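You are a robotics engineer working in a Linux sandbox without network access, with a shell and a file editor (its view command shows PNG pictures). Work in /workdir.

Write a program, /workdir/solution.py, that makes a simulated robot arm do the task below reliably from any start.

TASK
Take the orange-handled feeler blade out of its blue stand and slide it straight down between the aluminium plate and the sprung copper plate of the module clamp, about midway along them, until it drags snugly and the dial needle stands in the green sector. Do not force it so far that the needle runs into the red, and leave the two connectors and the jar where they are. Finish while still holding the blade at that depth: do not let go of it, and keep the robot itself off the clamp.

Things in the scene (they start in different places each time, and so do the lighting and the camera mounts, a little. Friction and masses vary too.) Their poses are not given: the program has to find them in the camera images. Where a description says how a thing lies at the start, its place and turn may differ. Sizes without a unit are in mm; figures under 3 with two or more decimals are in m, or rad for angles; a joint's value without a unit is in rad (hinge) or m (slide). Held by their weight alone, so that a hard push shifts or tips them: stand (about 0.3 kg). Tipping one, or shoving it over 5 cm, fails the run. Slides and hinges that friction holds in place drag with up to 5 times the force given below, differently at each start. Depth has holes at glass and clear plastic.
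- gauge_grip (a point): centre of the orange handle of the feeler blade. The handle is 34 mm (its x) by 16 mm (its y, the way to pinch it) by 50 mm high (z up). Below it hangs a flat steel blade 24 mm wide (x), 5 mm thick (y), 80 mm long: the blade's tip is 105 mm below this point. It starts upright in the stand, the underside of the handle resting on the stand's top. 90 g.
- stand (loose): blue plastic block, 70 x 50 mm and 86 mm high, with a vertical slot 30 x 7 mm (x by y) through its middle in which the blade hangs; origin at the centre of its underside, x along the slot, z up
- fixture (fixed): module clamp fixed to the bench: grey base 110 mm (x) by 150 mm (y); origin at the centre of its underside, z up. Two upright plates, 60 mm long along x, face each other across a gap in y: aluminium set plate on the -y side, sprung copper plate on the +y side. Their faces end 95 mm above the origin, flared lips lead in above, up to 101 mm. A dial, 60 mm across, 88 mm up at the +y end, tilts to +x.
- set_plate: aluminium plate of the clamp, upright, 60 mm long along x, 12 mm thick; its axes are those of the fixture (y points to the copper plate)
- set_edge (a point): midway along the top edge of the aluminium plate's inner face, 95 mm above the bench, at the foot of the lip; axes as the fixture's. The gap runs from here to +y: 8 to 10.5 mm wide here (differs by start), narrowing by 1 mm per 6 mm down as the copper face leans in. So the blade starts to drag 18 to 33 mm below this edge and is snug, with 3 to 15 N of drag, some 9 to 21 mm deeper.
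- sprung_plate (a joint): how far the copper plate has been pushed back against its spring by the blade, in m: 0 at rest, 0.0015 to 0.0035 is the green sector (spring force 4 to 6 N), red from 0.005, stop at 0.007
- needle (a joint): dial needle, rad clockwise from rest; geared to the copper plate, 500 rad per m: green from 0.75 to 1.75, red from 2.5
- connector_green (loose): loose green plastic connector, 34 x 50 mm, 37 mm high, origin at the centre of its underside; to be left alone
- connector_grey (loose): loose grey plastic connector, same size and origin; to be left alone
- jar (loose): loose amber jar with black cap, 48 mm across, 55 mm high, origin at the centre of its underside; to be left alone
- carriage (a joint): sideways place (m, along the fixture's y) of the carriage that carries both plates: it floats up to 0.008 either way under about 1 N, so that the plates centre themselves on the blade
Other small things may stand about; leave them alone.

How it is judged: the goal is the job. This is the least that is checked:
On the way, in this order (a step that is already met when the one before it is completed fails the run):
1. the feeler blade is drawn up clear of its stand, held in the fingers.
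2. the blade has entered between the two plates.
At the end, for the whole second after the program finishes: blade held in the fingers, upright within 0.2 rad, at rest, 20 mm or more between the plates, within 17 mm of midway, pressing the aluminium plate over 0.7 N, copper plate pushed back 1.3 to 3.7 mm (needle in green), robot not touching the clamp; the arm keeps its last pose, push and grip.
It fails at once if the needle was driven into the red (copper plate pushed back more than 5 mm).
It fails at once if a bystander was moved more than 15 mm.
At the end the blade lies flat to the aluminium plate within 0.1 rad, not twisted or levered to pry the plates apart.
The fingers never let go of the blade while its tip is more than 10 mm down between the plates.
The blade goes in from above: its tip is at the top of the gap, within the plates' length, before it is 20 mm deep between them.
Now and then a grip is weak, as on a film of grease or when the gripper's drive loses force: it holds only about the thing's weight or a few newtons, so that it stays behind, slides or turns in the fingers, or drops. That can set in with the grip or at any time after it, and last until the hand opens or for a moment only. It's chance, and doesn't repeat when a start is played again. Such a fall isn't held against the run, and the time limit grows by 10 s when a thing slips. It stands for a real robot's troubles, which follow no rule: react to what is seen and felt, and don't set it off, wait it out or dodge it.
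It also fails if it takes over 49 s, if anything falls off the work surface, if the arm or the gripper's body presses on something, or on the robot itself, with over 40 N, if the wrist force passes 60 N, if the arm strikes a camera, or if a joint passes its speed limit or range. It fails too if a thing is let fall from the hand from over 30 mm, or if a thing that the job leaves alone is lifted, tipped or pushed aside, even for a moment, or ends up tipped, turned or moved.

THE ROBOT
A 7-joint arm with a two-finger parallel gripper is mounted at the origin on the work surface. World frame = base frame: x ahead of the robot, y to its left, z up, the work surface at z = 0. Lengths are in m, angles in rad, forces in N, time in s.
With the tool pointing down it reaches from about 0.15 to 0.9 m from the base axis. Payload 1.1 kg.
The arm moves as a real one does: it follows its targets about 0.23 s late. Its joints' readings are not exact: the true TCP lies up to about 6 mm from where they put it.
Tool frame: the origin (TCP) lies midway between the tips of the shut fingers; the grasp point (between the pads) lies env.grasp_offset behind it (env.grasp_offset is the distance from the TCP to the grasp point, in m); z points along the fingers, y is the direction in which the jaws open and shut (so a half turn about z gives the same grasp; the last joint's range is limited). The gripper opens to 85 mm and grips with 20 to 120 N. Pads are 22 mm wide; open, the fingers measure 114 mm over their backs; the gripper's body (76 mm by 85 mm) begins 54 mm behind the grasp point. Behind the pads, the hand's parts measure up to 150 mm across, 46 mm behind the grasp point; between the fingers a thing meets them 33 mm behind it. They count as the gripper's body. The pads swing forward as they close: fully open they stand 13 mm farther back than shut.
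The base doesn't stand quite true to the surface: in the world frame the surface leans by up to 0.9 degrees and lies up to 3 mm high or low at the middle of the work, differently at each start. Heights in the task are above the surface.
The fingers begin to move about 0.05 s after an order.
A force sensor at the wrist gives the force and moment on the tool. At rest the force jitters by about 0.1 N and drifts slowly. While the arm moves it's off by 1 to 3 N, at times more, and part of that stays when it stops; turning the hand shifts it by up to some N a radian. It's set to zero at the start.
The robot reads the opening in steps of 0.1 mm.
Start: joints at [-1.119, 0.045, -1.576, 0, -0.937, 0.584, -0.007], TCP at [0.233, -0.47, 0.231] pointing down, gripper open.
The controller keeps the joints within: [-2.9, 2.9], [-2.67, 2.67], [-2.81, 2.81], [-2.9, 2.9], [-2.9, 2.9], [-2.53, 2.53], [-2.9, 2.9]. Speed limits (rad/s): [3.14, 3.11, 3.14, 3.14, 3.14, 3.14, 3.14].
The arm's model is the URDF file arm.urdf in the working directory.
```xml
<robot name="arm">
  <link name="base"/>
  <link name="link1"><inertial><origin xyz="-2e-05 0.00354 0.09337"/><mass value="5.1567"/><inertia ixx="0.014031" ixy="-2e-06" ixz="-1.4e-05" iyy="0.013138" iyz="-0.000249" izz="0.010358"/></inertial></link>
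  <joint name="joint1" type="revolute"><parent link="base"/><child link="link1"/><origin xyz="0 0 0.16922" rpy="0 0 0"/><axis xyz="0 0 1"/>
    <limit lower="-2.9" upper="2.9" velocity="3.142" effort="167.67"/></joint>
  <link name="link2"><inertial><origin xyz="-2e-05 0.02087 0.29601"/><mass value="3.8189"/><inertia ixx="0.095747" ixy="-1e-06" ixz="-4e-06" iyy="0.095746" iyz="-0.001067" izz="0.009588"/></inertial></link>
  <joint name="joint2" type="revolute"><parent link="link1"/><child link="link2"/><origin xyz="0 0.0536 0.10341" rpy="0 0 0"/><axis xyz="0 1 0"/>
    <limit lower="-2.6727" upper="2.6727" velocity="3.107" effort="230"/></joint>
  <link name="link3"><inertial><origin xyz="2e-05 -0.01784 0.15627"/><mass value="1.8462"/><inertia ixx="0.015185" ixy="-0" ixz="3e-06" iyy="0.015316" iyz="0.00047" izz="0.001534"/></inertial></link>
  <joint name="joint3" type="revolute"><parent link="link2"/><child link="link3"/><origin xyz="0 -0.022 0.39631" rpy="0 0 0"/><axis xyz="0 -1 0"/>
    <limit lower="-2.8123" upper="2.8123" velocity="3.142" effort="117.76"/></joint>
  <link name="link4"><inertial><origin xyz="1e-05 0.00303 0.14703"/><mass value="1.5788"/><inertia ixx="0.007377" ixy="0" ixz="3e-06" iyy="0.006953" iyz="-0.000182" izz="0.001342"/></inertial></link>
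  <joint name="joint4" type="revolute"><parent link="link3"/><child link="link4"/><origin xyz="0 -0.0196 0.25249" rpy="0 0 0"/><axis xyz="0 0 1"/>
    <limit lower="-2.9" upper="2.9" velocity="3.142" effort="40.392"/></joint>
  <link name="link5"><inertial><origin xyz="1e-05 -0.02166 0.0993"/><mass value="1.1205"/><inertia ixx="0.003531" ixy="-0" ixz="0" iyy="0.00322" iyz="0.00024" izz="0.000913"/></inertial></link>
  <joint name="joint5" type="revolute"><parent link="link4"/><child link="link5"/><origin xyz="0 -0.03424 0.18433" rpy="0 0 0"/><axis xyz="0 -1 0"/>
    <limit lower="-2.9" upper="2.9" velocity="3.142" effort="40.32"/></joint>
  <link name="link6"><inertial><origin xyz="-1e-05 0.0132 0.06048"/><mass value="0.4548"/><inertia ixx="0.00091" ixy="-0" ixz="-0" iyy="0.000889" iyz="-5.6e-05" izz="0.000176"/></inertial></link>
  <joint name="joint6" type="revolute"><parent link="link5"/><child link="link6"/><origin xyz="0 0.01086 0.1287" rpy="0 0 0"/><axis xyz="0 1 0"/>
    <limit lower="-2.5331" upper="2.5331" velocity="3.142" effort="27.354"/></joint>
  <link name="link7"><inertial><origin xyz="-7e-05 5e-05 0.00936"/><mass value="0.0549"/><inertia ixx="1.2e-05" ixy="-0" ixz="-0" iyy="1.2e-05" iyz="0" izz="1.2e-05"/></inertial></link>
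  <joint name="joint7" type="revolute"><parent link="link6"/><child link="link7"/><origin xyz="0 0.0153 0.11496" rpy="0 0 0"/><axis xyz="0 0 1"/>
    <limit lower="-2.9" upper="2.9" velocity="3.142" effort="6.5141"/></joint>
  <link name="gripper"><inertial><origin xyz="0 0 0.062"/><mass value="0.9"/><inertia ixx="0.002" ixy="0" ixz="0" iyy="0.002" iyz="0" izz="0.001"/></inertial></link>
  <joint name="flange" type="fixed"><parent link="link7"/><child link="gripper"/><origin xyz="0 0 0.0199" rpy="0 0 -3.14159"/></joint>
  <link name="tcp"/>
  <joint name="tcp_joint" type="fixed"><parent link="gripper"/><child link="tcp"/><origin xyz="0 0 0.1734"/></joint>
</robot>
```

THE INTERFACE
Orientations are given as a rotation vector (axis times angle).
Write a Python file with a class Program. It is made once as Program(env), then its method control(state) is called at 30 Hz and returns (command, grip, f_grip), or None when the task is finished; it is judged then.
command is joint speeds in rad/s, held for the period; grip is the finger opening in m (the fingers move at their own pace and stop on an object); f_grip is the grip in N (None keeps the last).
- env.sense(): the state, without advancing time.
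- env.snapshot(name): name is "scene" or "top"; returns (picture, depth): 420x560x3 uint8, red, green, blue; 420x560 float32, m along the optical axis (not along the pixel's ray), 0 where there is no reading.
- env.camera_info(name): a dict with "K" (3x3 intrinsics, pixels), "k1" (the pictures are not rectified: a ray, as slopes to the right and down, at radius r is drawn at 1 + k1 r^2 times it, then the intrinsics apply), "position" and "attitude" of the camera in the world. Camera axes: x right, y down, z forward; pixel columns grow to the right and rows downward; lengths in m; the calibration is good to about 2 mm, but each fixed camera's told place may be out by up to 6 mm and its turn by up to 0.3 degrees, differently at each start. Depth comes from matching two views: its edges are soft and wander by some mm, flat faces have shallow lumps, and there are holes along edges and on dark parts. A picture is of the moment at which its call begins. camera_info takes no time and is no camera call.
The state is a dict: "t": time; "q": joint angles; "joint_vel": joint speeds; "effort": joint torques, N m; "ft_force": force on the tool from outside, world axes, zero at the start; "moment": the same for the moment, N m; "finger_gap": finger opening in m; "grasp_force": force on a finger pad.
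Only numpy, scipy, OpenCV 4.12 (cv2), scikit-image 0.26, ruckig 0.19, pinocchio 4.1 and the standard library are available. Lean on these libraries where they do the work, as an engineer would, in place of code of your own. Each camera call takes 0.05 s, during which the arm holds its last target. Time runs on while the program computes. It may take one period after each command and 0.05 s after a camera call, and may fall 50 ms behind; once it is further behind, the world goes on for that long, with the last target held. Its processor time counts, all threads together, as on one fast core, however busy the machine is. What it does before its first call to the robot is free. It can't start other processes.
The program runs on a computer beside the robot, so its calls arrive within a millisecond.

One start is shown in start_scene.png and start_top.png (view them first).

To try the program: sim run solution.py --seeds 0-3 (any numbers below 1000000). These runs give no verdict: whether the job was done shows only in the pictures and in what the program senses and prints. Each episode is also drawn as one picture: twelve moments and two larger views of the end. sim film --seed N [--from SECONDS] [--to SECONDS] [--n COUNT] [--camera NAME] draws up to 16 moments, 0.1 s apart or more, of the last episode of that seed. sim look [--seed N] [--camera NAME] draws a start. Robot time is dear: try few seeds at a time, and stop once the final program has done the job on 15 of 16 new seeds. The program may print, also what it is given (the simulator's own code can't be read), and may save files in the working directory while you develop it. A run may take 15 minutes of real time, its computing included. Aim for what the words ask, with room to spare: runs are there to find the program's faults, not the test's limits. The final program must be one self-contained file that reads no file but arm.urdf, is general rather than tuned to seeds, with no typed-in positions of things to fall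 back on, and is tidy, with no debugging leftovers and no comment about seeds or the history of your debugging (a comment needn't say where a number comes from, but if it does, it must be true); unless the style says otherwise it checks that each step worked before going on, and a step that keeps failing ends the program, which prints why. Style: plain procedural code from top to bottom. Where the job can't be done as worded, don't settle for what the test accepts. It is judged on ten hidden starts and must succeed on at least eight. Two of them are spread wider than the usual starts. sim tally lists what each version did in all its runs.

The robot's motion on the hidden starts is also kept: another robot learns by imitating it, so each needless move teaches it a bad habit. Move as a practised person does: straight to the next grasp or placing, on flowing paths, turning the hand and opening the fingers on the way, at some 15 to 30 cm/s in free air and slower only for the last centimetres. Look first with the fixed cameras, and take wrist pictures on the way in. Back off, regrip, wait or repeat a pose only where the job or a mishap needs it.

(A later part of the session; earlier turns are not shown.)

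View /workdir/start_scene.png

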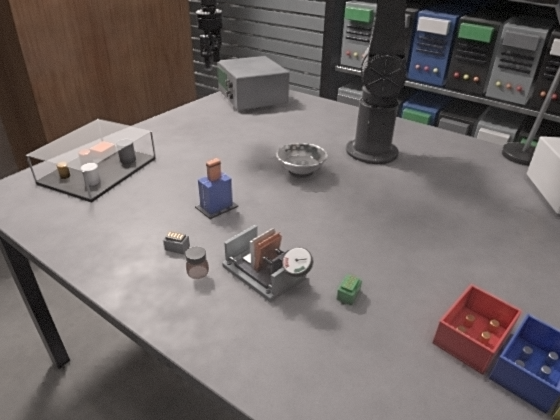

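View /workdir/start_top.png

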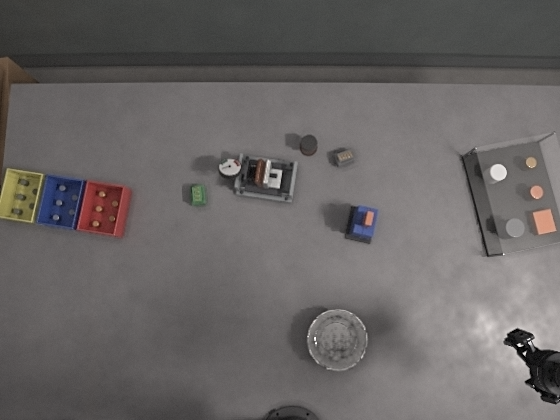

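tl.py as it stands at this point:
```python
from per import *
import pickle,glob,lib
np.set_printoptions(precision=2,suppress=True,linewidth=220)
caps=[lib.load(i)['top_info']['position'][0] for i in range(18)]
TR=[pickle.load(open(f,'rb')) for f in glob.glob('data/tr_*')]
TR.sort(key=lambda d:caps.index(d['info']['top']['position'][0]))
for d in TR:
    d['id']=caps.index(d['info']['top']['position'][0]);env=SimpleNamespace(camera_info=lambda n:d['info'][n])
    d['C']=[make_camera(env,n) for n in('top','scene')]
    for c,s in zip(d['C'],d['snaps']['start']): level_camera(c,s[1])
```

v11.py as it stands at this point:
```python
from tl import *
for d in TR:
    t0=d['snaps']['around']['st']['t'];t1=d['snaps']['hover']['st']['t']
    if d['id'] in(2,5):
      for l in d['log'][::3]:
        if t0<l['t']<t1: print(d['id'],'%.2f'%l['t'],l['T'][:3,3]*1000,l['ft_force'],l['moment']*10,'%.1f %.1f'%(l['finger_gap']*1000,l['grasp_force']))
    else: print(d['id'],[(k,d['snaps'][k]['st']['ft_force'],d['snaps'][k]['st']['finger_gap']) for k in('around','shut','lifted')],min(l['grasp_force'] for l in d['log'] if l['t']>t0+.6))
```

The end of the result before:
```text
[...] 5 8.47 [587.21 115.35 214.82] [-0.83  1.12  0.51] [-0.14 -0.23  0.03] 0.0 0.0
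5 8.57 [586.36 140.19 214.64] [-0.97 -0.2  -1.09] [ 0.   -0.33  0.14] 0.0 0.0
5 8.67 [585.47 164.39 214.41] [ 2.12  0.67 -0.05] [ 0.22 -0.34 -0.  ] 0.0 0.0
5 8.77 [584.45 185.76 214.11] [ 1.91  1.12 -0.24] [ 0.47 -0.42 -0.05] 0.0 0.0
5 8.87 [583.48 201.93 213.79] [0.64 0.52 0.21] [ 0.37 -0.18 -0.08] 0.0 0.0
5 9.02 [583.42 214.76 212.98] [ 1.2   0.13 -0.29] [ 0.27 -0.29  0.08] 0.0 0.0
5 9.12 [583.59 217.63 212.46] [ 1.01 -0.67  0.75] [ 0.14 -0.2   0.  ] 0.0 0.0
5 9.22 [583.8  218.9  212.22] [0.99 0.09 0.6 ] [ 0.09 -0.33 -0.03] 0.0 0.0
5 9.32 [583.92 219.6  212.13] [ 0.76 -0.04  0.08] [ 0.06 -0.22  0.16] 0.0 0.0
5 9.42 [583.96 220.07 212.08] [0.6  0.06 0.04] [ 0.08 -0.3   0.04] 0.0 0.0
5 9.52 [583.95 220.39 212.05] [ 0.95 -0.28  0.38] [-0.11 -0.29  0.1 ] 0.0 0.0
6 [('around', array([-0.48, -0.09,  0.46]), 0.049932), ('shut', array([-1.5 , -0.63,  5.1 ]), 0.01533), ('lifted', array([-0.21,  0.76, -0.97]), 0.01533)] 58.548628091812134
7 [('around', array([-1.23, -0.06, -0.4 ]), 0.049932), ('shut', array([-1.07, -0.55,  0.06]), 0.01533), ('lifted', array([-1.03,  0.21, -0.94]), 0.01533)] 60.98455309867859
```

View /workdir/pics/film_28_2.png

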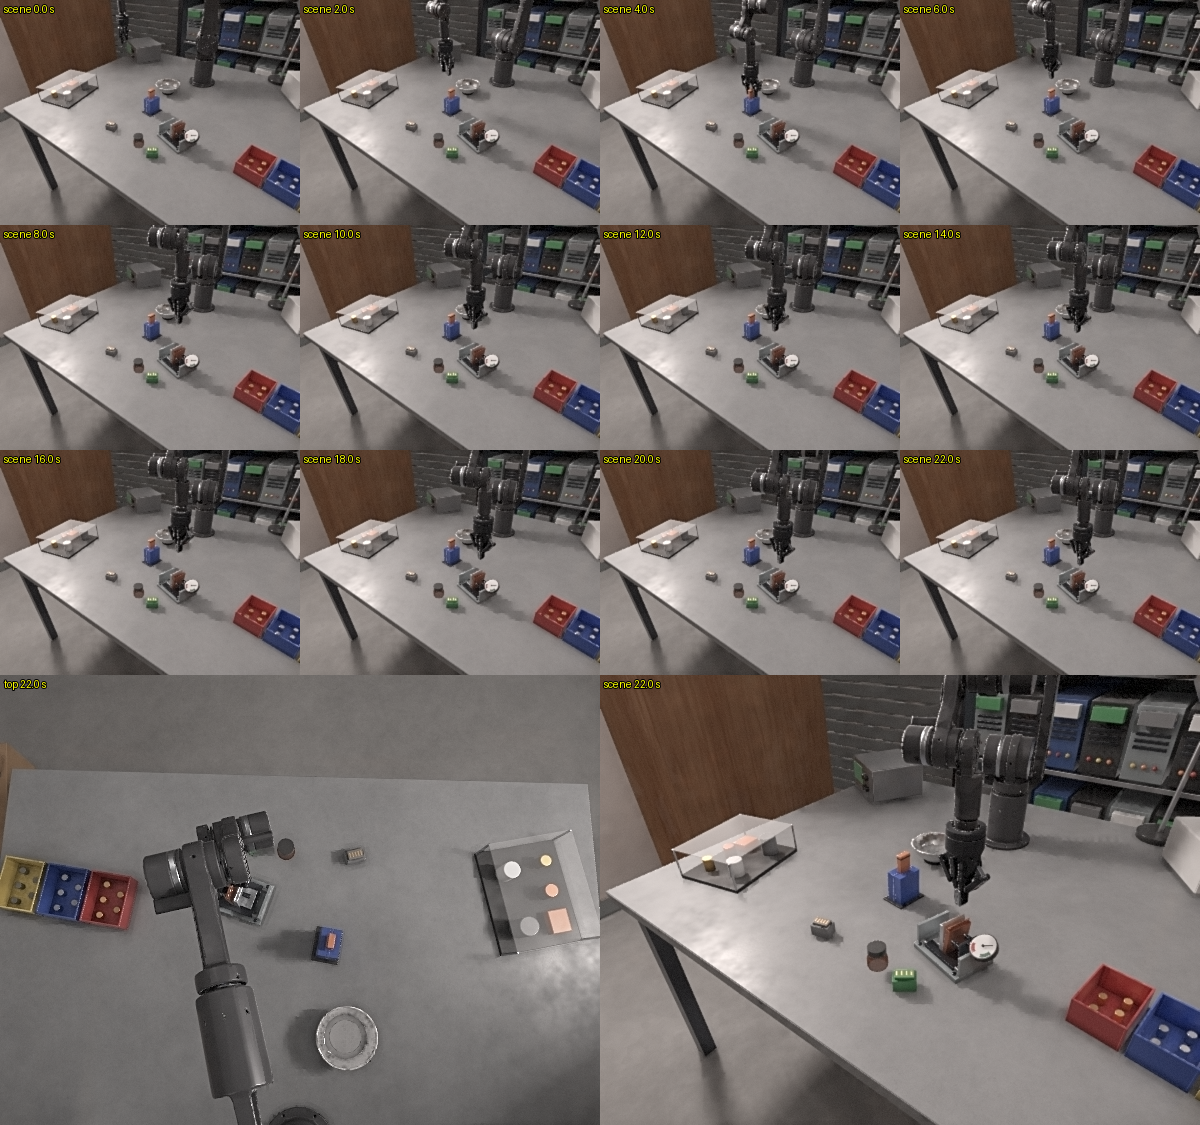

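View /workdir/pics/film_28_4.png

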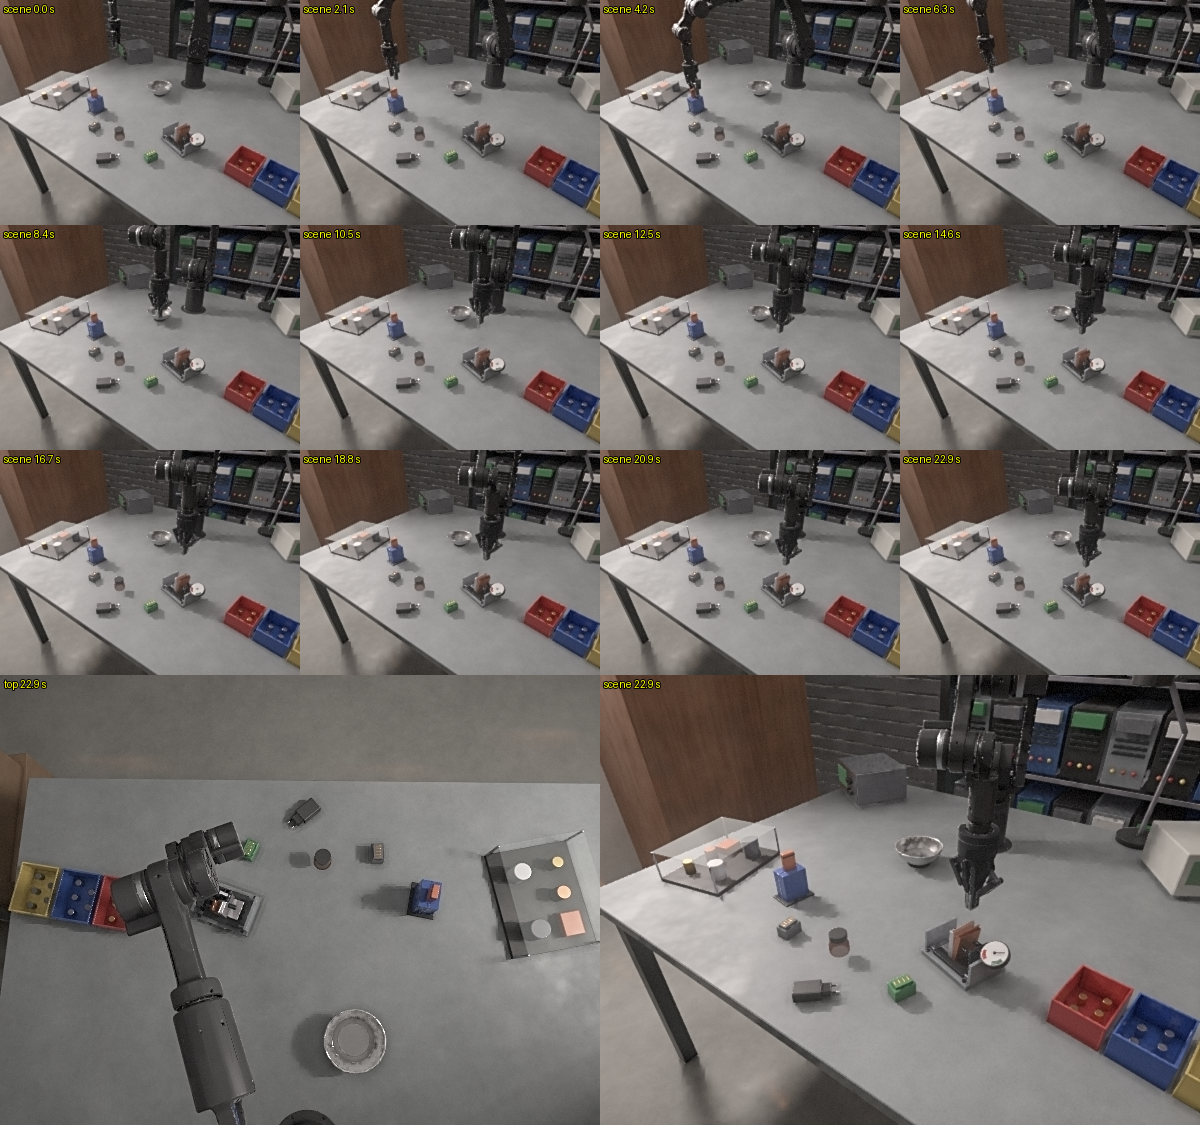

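```bash
cd /workdir; cat > v11.py <<'E'
from tl import *
for d in TR:
    t0=d['snaps']['around']['st']['t']
    print(d['id'],{k:round(s['st']['t'],1) for k,s in d['snaps'].items() if k!='start'})
    print('   ',' '.join('%.1f:%.0f/%.1f'%(l['t'],l['grasp_force'],l['finger_gap']*1000) for l in d['log'][::4] if l['t']>t0+.3 and 0<l['grasp_force']<55))
    if d['id'] in(0,3,4):
      e=d['est'];R=turn(e['fy']);t1=d['snaps']['hover2']['st'];
      for l in d['log'][::5]:
        if t1['t']<l['t']: print(d['id'],'%.2f'%l['t'],(l['T'][:3,3]-np.mean(e['o'],0))@R*1000-[0,0,86.3],(l['ft_force']-t1['ft_force'])@R,(l['moment']-t1['moment'])@R*10,'%.1f %.1f'%(l['finger_gap']*1000,l['grasp_force']))
E
python3 v11.py
```

```text
0 {'above0': 2.0, 'above': 2.4, 'around': 3.9, 'shut': 4.6, 'lifted': 6.1, 'hover0': 7.9, 'hover': 8.6, 'hover2': 14.6, 'd0.085': 16.5, 'd0.070': 17.7, 'd0.060': 18.7}
    4.5:24/15.8 4.7:17/15.8 4.9:17/15.8 5.0:17/15.8 5.1:17/15.8 5.3:17/15.8 5.4:17/15.8 5.5:17/15.8 5.7:17/15.8 5.8:17/15.8 5.9:17/15.8 6.1:17/15.8 6.2:17/15.8 6.4:17/15.8 6.5:17/15.8 6.7:17/15.8 6.8:17/15.8 6.9:17/15.8 7.0:17/15.8 7.2:17/15.8 7.3:17/15.8 7.5:17/15.8 7.6:17/15.8 7.7:17/15.8 7.8:17/15.8 8.0:17/15.8 8.2:17/15.8 8.3:17/15.8 8.4:17/15.8 8.6:17/15.8 8.8:17/15.8 8.9:17/15.8 9.0:17/15.8 9.2:17/15.8 9.3:17/15.8 9.4:17/15.8 9.6:17/15.8 9.7:17/15.8 9.8:17/15.8 9.9:17/15.8 10.1:17/15.8 10.2:17/15.8 10.3:17/15.8 10.5:17/15.8 10.6:17/15.8 10.8:17/15.8 10.9:17/15.8 11.0:17/15.8 11.2:17/15.8 11.3:17/15.8 11.4:17/15.8 11.6:17/15.8 11.7:17/15.8 11.8:17/15.8 11.9:17/15.8 12.1:17/15.8 12.2:17/15.8 12.3:17/15.8 12.5:17/15.8 12.6:17/15.8 12.8:17/15.8 12.9:17/15.8 13.0:17/15.8 13.2:17/15.8 13.3:17/15.8 13.4:17/15.8 13.6:17/15.8 13.7:17/15.8 13.8:17/15.8 13.9:17/15.8 14.1:17/15.8 14.2:17/15.8 14.3:17/15.8 14.5:17/15.8 14.6:17/15.8 14.8:17/15.8 14.9:17/15.8 15.1:17/15.8 15.2:17/15.8 15.3:17/15.8 15.5:17/15.8 15.6:17/15.8 15.7:17/15.8 15.9:17/15.8 16.0:17/15.8 16.1:17/15.8 16.3:17/15.8 16.4:17/15.8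 16.6:17/15.8 16.7:17/15.8 16.9:17/15.8 17.0:17/15.8 17.1:17/15.8 17.2:17/15.8 17.4:17/15.8 17.5:17/15.8 17.6:17/15.8 17.8:17/15.8 18.0:17/15.8 18.1:17/15.8 18.2:17/15.8 18.4:17/15.8 18.5:17/15.8 18.6:17/15.8
0 14.83 [  0.35  -0.22 112.69] [-0.33 -0.01 -0.26] [-0.08 -0.05  0.  ] 15.8 16.9
0 15.00 [  0.71   0.08 112.2 ] [-0.23  0.01 -0.31] [ 0.1  -0.06  0.03] 15.8 16.9
0 15.17 [  1.61   0.65 110.47] [-0.81  0.38  0.26] [ 0.02 -0.04 -0.04] 15.8 16.9
0 15.33 [  0.78   0.16 105.8 ] [-0.46  0.41 -0.56] [ 0.08 -0.11 -0.08] 15.8 16.9
0 15.50 [  0.5   -0.01 101.88] [-0.    0.03  0.23] [-0.14  0.08  0.04] 15.8 16.9
0 15.67 [ 0.45 -0.05 98.39] [ 0.7   0.76 -0.44] [ 0.15 -0.15  0.02] 15.8 16.9
0 15.83 [ 0.43 -0.06 94.99] [-0.07  0.81  0.01] [ 0.06 -0.05  0.07] 15.8 16.9
0 16.00 [ 0.43 -0.07 91.62] [-0.29  0.67  0.39] [0.18 0.05 0.08] 15.8 16.9
0 16.17 [ 0.42 -0.08 88.31] [-0.17  0.26 -0.1 ] [ 0.2  -0.13 -0.06] 15.8 16.9
0 16.33 [ 0.36 -0.12 86.32] [-0.29  0.24  0.26] [ 0.03 -0.03  0.14] 15.8 16.9
0 16.55 [ 0.39  0.08 85.88] [-0.46  0.58  0.12] [ 0.13 -0.06 -0.13] 15.8 16.9
0 16.72 [ 0.45  0.11 85.58] [-0.56  0.83  0.19] [0.01 0.04 0.07] 15.8 16.9
0 16.88 [ 0.44  0.08 83.55] [0.57 0.44 0.27] [-0.02 -0.19 -0.04] 15.8 16.9
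0 17.05 [ 0.38 -0.01 80.43] [0.32 0.17 0.49] [ 0.08 -0.15 -0.1 ] 15.8 16.9
0 17.22 [ 0.34  0.08 77.18] [-0.07  0.37 -0.28] [0.08 0.04 0.  ] 15.8 16.9
0 17.38 [ 0.33  0.1  73.91] [ 0.27 -0.04 -0.35] [-0.12 -0.23  0.01] 15.8 16.9
0 17.55 [ 0.27  0.03 71.52] [-0.1   0.15 -0.81] [-0.14  0.11 -0.15] 15.8 16.9
0 17.72 [ 0.38  0.09 70.95] [-0.8   0.2  -0.65] [-0.05  0.09 -0.13] 15.8 16.9
0 17.93 [ 0.43  0.11 70.72] [-0.38  0.19 -0.1 ] [-0.26 -0.02  0.01] 15.8 16.9
0 18.10 [ 0.35  0.02 69.08] [-0.22 -0.59  0.27] [-1.8  -0.03 -0.09] 15.8 16.9
0 18.27 [ 0.12 -0.18 66.04] [-0.18 -1.51  0.18] [-4.83 -0.22 -0.1 ] 15.8 16.9
0 18.43 [ 0.1  -0.26 62.93] [-0.38 -2.27  1.65] [-6.6  -0.15  0.13] 15.8 17.1
0 18.60 [ 0.21 -0.22 61.22] [-0.44 -2.07  1.6 ] [-6.66  0.09  0.02] 15.8 17.1
1 {'above0': 3.3, 'above': 3.7, 'around': 5.2, 'shut': 5.9, 'lifted': 7.4, 'hover0': 9.1, 'hover': 9.7, 'hover2': 15.1, 'd0.085': 16.9, 'd0.070': 18.2, 'd0.060': 19.1}
    
2 {'above0': 2.3, 'above': 2.7, 'around': 4.2, 'shut': 4.9, 'lifted': 6.4, 'hover0': 7.9, 'hover': 8.6, 'hover2': 16.5, 'd0.085': 18.4, 'd0.070': 19.6, 'd0.060': 20.6}
    5.0:8/15.9 5.1:7/15.9 5.2:7/15.9 5.4:7/15.9 5.5:4/15.9
3 {'above0': 2.7, 'above': 3.1, 'around': 4.6, 'shut': 5.3, 'lifted': 6.8, 'hover0': 8.5, 'hover': 9.2, 'hover2': 15.3, 'd0.085': 17.2, 'd0.070': 18.4, 'd0.060': 19.4}
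    5.5:7/15.9 5.6:7/15.9 5.8:6/15.9
3 15.45 [  0.36  -1.13 112.77] [ 0.2  -0.1   0.05] [-0.18 -0.07 -0.1 ] 15.2 63.0
3 15.62 [  0.34  -1.02 112.36] [ 0.01  0.4  -0.2 ] [-0.04 -0.13  0.04] 15.2 63.0
3 15.78 [ -0.22  -0.76 110.69] [ 0.38 -0.15  0.18] [ 0.12 -0.39 -0.16] 15.2 63.0
3 15.95 [ -0.35  -0.68 108.6 ] [-0.38  0.08  0.16] [ 0.03  0.05 -0.17] 15.2 63.0
3 16.12 [  0.25  -0.89 105.05] [ 0.25 -0.23  0.68] [ 0.1  -0.17 -0.16] 15.2 63.0
3 16.28 [  0.28  -0.92 100.69] [ 0.67 -0.07  0.31] [ 0.26 -0.49 -0.19] 15.2 63.0
3 16.45 [ 0.37 -0.96 97.02] [ 1.02 -0.03  0.37] [-0.1  -0.33 -0.19] 15.2 63.0
3 16.62 [ 0.42 -0.98 93.61] [0.49 0.23 0.2 ] [ 0.3  -0.38 -0.32] 15.2 63.0
3 16.78 [ 0.43 -0.97 90.26] [-0.21 -0.2   0.93] [ 0.15 -0.11  0.05] 15.2 63.0
3 16.95 [ 0.37 -0.97 87.22] [ 0.12 -0.21  0.68] [ 0.32 -0.2  -0.18] 15.2 63.0
3 17.12 [ 0.39 -0.97 86.05] [ 0.09 -0.21  0.48] [0.36 0.02 0.06] 15.2 63.0
3 17.33 [ 0.46 -0.99 85.81] [0.23 0.3  0.7 ] [ 0.9  -0.04 -0.14] 15.2 63.0
3 17.50 [ 0.55 -1.   84.99] [0.12 0.5  0.76] [ 1.44 -0.   -0.12] 15.2 63.0
3 17.67 [ 0.47 -0.99 82.33] [-0.12  0.23  0.13] [ 1.14 -0.3  -0.13] 15.2 63.0
3 17.83 [ 0.42 -0.99 79.12] [ 0.07  0.46 -0.26] [ 1.2  -0.31 -0.13] 15.2 63.0
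3 18.00 [ 0.55 -1.02 76.05] [0.64 0.98 1.64] [ 2.12 -0.22 -0.8 ] 15.2 63.2
3 18.17 [ 0.61 -1.01 72.97] [0.19 0.59 2.55] [ 2.37 -0.23 -0.71] 15.2 63.2
3 18.33 [ 0.53 -1.   71.28] [0.04 1.04 2.37] [ 2.15 -0.36 -0.88] 15.2 63.2
3 18.55 [ 0.52 -1.   70.84] [0.41 1.23 2.18] [ 2.36 -0.13 -0.69] 15.2 63.2
3 18.72 [ 0.54 -1.01 70.32] [0.08 1.32 2.73] [ 2.86 -0.   -0.64] 15.2 63.2
3 18.88 [ 0.53 -1.02 68.02] [0.15 1.59 3.35] [ 3.73 -0.41 -1.01] 15.2 63.3
3 19.05 [ 0.47 -1.03 64.89] [0.01 2.02 3.33] [ 4.55 -0.06 -0.96] 15.2 63.4
3 19.22 [ 0.47 -1.   62.04] [0.38 1.74 3.61] [ 3.07  0.1  -1.2 ] 15.2 63.4
3 19.38 [ 0.48 -1.   61.02] [0.25 1.77 3.6 ] [ 3.46 -0.18 -1.18] 15.2 63.4
4 {'above0': 3.0, 'above': 3.3, 'around': 4.9, 'shut': 5.5, 'lifted': 7.1, 'hover0': 8.3, 'hover': 8.9, 'hover2': 15.3, 'd0.085': 17.1, 'd0.070': 18.4, 'd0.060': 19.4}
    5.2:0/19.3
4 15.48 [  0.12   0.14 112.76] [ 0.19  0.19 -0.13] [ 0.19  0.07 -0.05] 15.3 61.1
4 15.65 [ -0.08   0.27 111.85] [0.83 0.48 0.31] [ 0.04 -0.14  0.03] 15.3 61.1
4 15.82 [ -0.7    0.44 109.9 ] [-0.    0.21 -0.15] [ 0.06  0.15 -0.27] 15.3 61.1
4 15.98 [  0.12   0.3  107.51] [ 0.62 -0.77  0.09] [-0.04 -0.12 -0.15] 15.3 61.1
4 16.15 [  0.27   0.26 103.1 ] [-0.15  0.24 -0.31] [ 0.01  0.14 -0.23] 15.3 61.1
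4 16.32 [ 0.34  0.24 99.12] [0.02 0.08 0.1 ] [ 0.13  0.01 -0.08] 15.3 61.1
4 16.48 [ 0.42  0.22 95.62] [-0.03  0.16 -0.37] [ 0.1  -0.03 -0.25] 15.3 61.1
4 16.65 [ 0.46  0.22 92.25] [-0.51  0.32  0.08] [0.05 0.   0.02] 15.3 61.1
4 16.82 [ 0.48  0.21 88.91] [-0.35  0.1  -0.44] [ 0.19  0.08 -0.18] 15.3 61.1
4 16.98 [ 0.38  0.23 86.51] [-0.3   0.47 -0.14] [ 0.07  0.09 -0.01] 15.3 61.1
4 17.15 [ 0.5   0.2  85.93] [ 0.18  0.51 -0.04] [ 0.14 -0.1  -0.04] 15.3 61.1
4 17.37 [ 0.57  0.19 85.7 ] [0.   0.49 0.05] [0.05 0.12 0.05] 15.3 61.1
4 17.53 [ 0.54  0.09 84.07] [-0.13  0.43 -0.37] [ 0.72  0.21 -0.19] 15.3 61.0
4 17.70 [ 0.45  0.11 81.05] [0.85 0.92 0.23] [ 0.77 -0.16  0.11] 15.3 61.0
4 17.87 [ 0.43  0.11 77.81] [-0.31  1.5  -0.25] [ 1.15  0.14 -0.11] 15.3 61.1
4 18.03 [ 0.44  0.12 74.53] [-0.06  0.41  0.37] [ 1.71 -0.04 -0.08] 15.3 61.0
4 18.20 [ 0.44  0.11 71.88] [0.38 0.16 1.16] [0.81 0.14 0.3 ] 15.3 61.1
4 18.37 [ 0.54  0.1  71.16] [0.23 0.88 1.54] [1.87 0.32 0.41] 15.3 61.2
4 18.58 [ 0.57  0.1  70.82] [0.51 0.61 1.19] [2.25 0.27 0.37] 15.3 61.2
4 18.75 [ 0.65  0.08 69.62] [0.03 1.53 1.47] [2.98 0.23 0.58] 15.3 61.3
4 18.92 [ 0.62  0.08 66.83] [0.21 1.85 2.62] [3.54 0.04 0.84] 15.3 61.4
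4 19.08 [ 0.55  0.09 63.62] [0.04 2.09 2.43] [4.14 0.23 0.91] 15.3 61.4
4 19.25 [ 0.5   0.13 61.43] [-0.11  1.25  2.73] [2.14 0.19 0.71] 15.3 61.5
5 {'above0': 2.2, 'above': 2.6, 'around': 4.1, 'shut': 4.8, 'lifted': 6.3, 'hover0': 8.9, 'hover': 9.6, 'hover2': 17.5, 'd0.085': 19.4, 'd0.070': 20.6, 'd0.060': 21.6}
    5.2:9/15.9 5.3:5/15.9
6 {'above0': 3.2, 'above': 3.6, 'around': 5.2, 'shut': 5.8, 'lifted': 7.3, 'hover0': 9.4, 'hover': 10.1, 'hover2': 16.3, 'd0.085': 18.1, 'd0.070': 19.4, 'd0.060': 20.4}
    
7 {'above0': 2.0, 'above': 2.4, 'around': 3.9, 'shut': 4.6, 'lifted': 6.1, 'hover0': 8.0, 'hover': 8.7, 'hover2': 15.4, 'd0.085': 17.2, 'd0.070': 18.5, 'd0.060': 19.4}
    4.3:0/19.3
```

```bash
cd /workdir; cat > v12.py <<'E'
from tl import *
def near(cam,depth,p,r=60):
    u,v=project(cam,p).astype(int);return cloud(cam,depth,np.s_[max(v-r,0):v+r,max(u-r,0):u+r])[0]
def cyl(cam,depth,T,z0,z1,rad):
    P=near(cam,depth,T[:3,3]-T[:3,2]*.15);L=(P-T[:3,3])@T[:3,:3];L=L[(-L[:,2]>z0)&(-L[:,2]<z1)&(np.hypot(L[:,0],L[:,1])<.06)]
    f=least_squares(lambda c:np.hypot(*(L[:,:2]-c).T)-rad,[0,0],loss='soft_l1',f_scale=.002,x_scale=.001)
    return T[:3,:2]@f.x,len(L)
def boxd(L,box): 
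    q=abs(L-box.mean(1))-np.ptp(box,axis=1)/2;return np.linalg.norm(np.maximum(q,0),axis=1)+np.minimum(q.max(1),0)
prof=[];im=np.zeros((800,1600,3),np.uint8)
for d in TR:
    e=d['est'];c=d['C'][1];R=turn(e['fy']);tt=[l for l in d['log'] if d['snaps']['hover']['st']['t']+2.2<l['t']]
    m=np.array([(l['moment']-tt[0]['moment'])@R[:,0] for l in tt]);k=np.argmax(m<-.08);yt=((tt[k]['T'][:3,3]-e['o'][1])@R)[1]
    view=c.eye-e['o'][1];view[2]=0;view/=np.linalg.norm(view);V=np.c_[view,np.cross(Z,view),Z]
    print(d['id'],'sin %.2f'%(view@R[:,1]),'true off y %.1f'%((-.0185-yt)*1000),'openloop %.1f'%((e['o'][1]-e['o'][0])@R[:,1]*500))
    for key in('above0','above','around','lifted','hover0','hover','hover2'):
        s=d['snaps'][key];T=s['T'];de=s['scene'][1];off,n=cyl(c,de,T,.135,.165,.0375);txt='   %8s cyl uw %s y %.1f'%(key,off[:2]@V[:2,:2]*1000,off@R[:,1]*1000)
        L=(near(c,de,T[:3,3]-T[:3,2]*.15,70)-T[:3,3]-off)@T[:3,:3];r=np.hypot(L[:,0],L[:,1]);ok=r<.1
        for a,b in zip(r[ok],-L[ok,2]): 
            if -.05<b<.3: im[int(700-b*2000),int(a*4000)]=255
        if key[0] in'lh' and d['id'] not in(2,5):
            Rh=T[:3,:3]@DOWN;g=T[:3,3]+.0187*Rh[:,2]
            h,sc=fit_handle(c,cv2.GaussianBlur(orange(s['scene'][0]),(0,0),.5),g+off,Rh,.012)
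            L=(near(c,de,g-.06*Z)-g-off)@Rh;L=L[(abs(L[:,0])<.03)&(abs(L[:,1])<.02)&(L[:,2]<-.04)&(L[:,2]>-.125+.012*(key=='hover2'))&(L[:,2]+g[2]>.107)]
            txt+='  | handle %s y %.1f (%.2f) | blade y %.1f x %.1f tip %.1f n %d'%((h-g)@V*1000,(h-g)@R[:,1]*1000,sc,(np.median(L[:,1])+off@Rh[:,1])*1000,np.median(L[:,0])*1000,np.percentile(L[:,2],1)*1000,len(L))
        print(txt)
im[100:700:20,:400:4]=(0,255,0);im[:,:400:40]=(0,100,0)
cv2.imwrite('t.png',im[:,:420])
E
python3 v12.py
```

View /workdir/t.png

```text
0 sin 0.83 true off y -2.2 openloop -1.5
     above0 cyl uw [-7.57  3.5 ] y -4.3
      above cyl uw [-8.03  5.62] y -3.5
     around cyl uw [-4.82  2.3 ] y -2.7
     lifted cyl uw [-6.54  6.09] y -2.0  | handle [-0.51  3.63 -0.01] y 1.6 (0.20) | blade y -0.2 x 3.2 tip -106.0 n 99
     hover0 cyl uw [-5.69  1.39] y -3.9  | handle [-2.78 -0.   -0.  ] y -2.3 (0.20) | blade y -1.3 x 2.6 tip -110.1 n 201
      hover cyl uw [-5.65  2.69] y -3.2  | handle [-2.94 -0.48 -0.  ] y -2.7 (0.21) | blade y -2.9 x 3.4 tip -108.3 n 186
     hover2 cyl uw [-5.87  1.76] y -3.9  | handle [-2.29 -0.07 -0.01] y -1.9 (0.21) | blade y -2.2 x 3.8 tip -108.9 n 218
1 sin 0.34 true off y -0.7 openloop -5.4
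     above0 cyl uw [-4.26 -0.06] y -1.5
      above cyl uw [-3.98 -0.08] y -1.4
     around cyl uw [-3.91 -1.15] y -2.4
     lifted cyl uw [-5.15 -0.97] y -2.7  | handle [-2.97 -3.94 -0.  ] y -4.7 (0.22) | blade y -3.2 x 5.2 tip -117.3 n 258
     hover0 cyl uw [-4.76 -1.37] y -2.9  | handle [ 3.63 -3.94 -0.01] y -2.5 (0.33) | blade y -4.0 x -3.1 tip -119.4 n 97
      hover cyl uw [-4.96 -1.21] y -2.8  | handle [ 5.08 -3.1  -0.  ] y -1.2 (0.33) | blade y -2.1 x -3.2 tip -101.3 n 71
     hover2 cyl uw [-5.15 -1.13] y -2.8  | handle [ 3.5 -3.4 -0. ] y -2.0 (0.36) | blade y -4.6 x -3.2 tip -108.0 n 70
2 sin 0.74 true off y 13.1 openloop 0.6
     above0 cyl uw [-3.13  4.02] y 0.4
      above cyl uw [-4.18  4.48] y -0.0
     around cyl uw [-1.02  5.25] y 2.8
     lifted cyl uw [-3.71  5.49] y 1.0
     hover0 cyl uw [-2.83  4.39] y 0.9
      hover cyl uw [-2.82  1.87] y -0.8
     hover2 cyl uw [-3.27  3.86] y 0.2
3 sin 0.81 true off y 0.2 openloop 0.3
     above0 cyl uw [-1.81 -2.35] y -2.8
      above cyl uw [-1.35 -1.25] y -1.8
     around cyl uw [-1.41 -0.91] y -1.7
     lifted cyl uw [-1.27 -1.36] y -1.8  | handle [10.34 -3.28 -0.  ] y 6.5 (0.13) | blade y -0.7 x 0.1 tip -118.2 n 235
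     hover0 cyl uw [ 1.09 -2.22] y -0.4  | handle [16.92 -0.45  0.01] y 13.5 (0.15) | blade y -1.7 x 0.2 tip -115.1 n 155
      hover cyl uw [ 1.79 -1.57] y 0.5  | handle [17.35 -0.65  0.  ] y 13.7 (0.14) | blade y -0.3 x 0.8 tip -114.8 n 142
     hover2 cyl uw [ 0.81 -2.45] y -0.8  | handle [16.64 -0.68  0.  ] y 13.2 (0.15) | blade y -2.3 x -0.6 tip -109.5 n 133
4 sin 0.59 true off y 1.2 openloop 2.4
     above0 cyl uw [-0.35  2.06] y 1.5
      above cyl uw [-0.42  1.  ] y 0.6
     around cyl uw [-0.02  1.89] y 1.5
     lifted cyl uw [-0.74  0.12] y -0.3  | handle [ 0.57  1.12 -0.  ] y 1.2 (0.19) | blade y -0.0 x -3.6 tip -111.9 n 243
     hover0 cyl uw [-0.68  2.23] y 1.4  | handle [-1.31  2.73 -0.01] y 1.4 (0.19) | blade y 2.2 x -0.9 tip -115.9 n 134
      hover cyl uw [0.43 3.44] y 3.0  | handle [-1.13  2.13 -0.  ] y 1.1 (0.19) | blade y 1.4 x -2.6 tip -108.0 n 121
     hover2 cyl uw [-0.34  1.51] y 1.0  | handle [ 0.16  2.13 -0.  ] y 1.8 (0.17) | blade y 0.1 x -2.9 tip -109.1 n 127
5 sin 0.69 true off y 13.7 openloop 1.6
     above0 cyl uw [-3.23  0.72] y -1.7
      above cyl uw [-3.16  1.97] y -0.8
     around cyl uw [-2.89  1.85] y -0.7
     lifted cyl uw [-3.28 -1.25] y -3.2
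     hover0 cyl uw [-3.5  -1.25] y -3.3
      hover cyl uw [-3.72 -1.61] y -3.7
     hover2 cyl uw [-3.17 -1.59] y -3.3
6 sin 0.81 true off y 1.2 openloop 1.8
     above0 cyl uw [-4.62  5.28] y -0.6
      above cyl uw [-4.4   6.04] y 0.0
     around cyl uw [-4.83  4.34] y -1.3
     lifted cyl uw [-4.84  5.72] y -0.5  | handle [-0.48  0.36 -0.  ] y -0.2 (0.20) | blade y 0.5 x 0.6 tip -121.8 n 76
     hover0 cyl uw [-5.23  7.27] y 0.1  | handle [-0.39  3.08 -0.01] y 1.5 (0.20) | blade y 0.0 x 5.0 tip -108.4 n 110
      hover cyl uw [-4.83  6.59] y 0.0  | handle [-0.86  2.62 -0.01] y 0.9 (0.20) | blade y -0.6 x -0.6 tip -109.8 n 93
     hover2 cyl uw [-4.72  6.86] y 0.3  | handle [-1.57  2.55 -0.  ] y 0.2 (0.21) | blade y -2.2 x 3.2 tip -109.3 n 101
7 sin 0.54 true off y -2.0 openloop 1.3
     above0 cyl uw [ 0.9  -1.42] y -0.7
      above cyl uw [ 0.14 -1.1 ] y -0.9
     around cyl uw [ 1.89 -1.44] y -0.2
     lifted cyl uw [ 0.7  -1.43] y -0.8  | handle [ 0.89 -1.08  0.  ] y -0.4 (0.25) | blade y -1.5 x -0.2 tip -107.1 n 131
     hover0 cyl uw [-0.88 -2.53] y -2.6  | handle [ 3.07 -1.86  0.01] y 0.1 (0.26) | blade y -3.0 x -2.6 tip -120.2 n 132
      hover cyl uw [-0.   -2.62] y -2.2  | handle [ 2.34 -1.57  0.  ] y -0.1 (0.25) | blade y -1.0 x -1.6 tip -120.2 n 122
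     hover2 cyl uw [ 0.72 -3.73] y -2.8  | handle [ 2.54 -1.96  0.  ] y -0.3 (0.25) | blade y -0.9 x -2.8 tip -109.8 n 140
```

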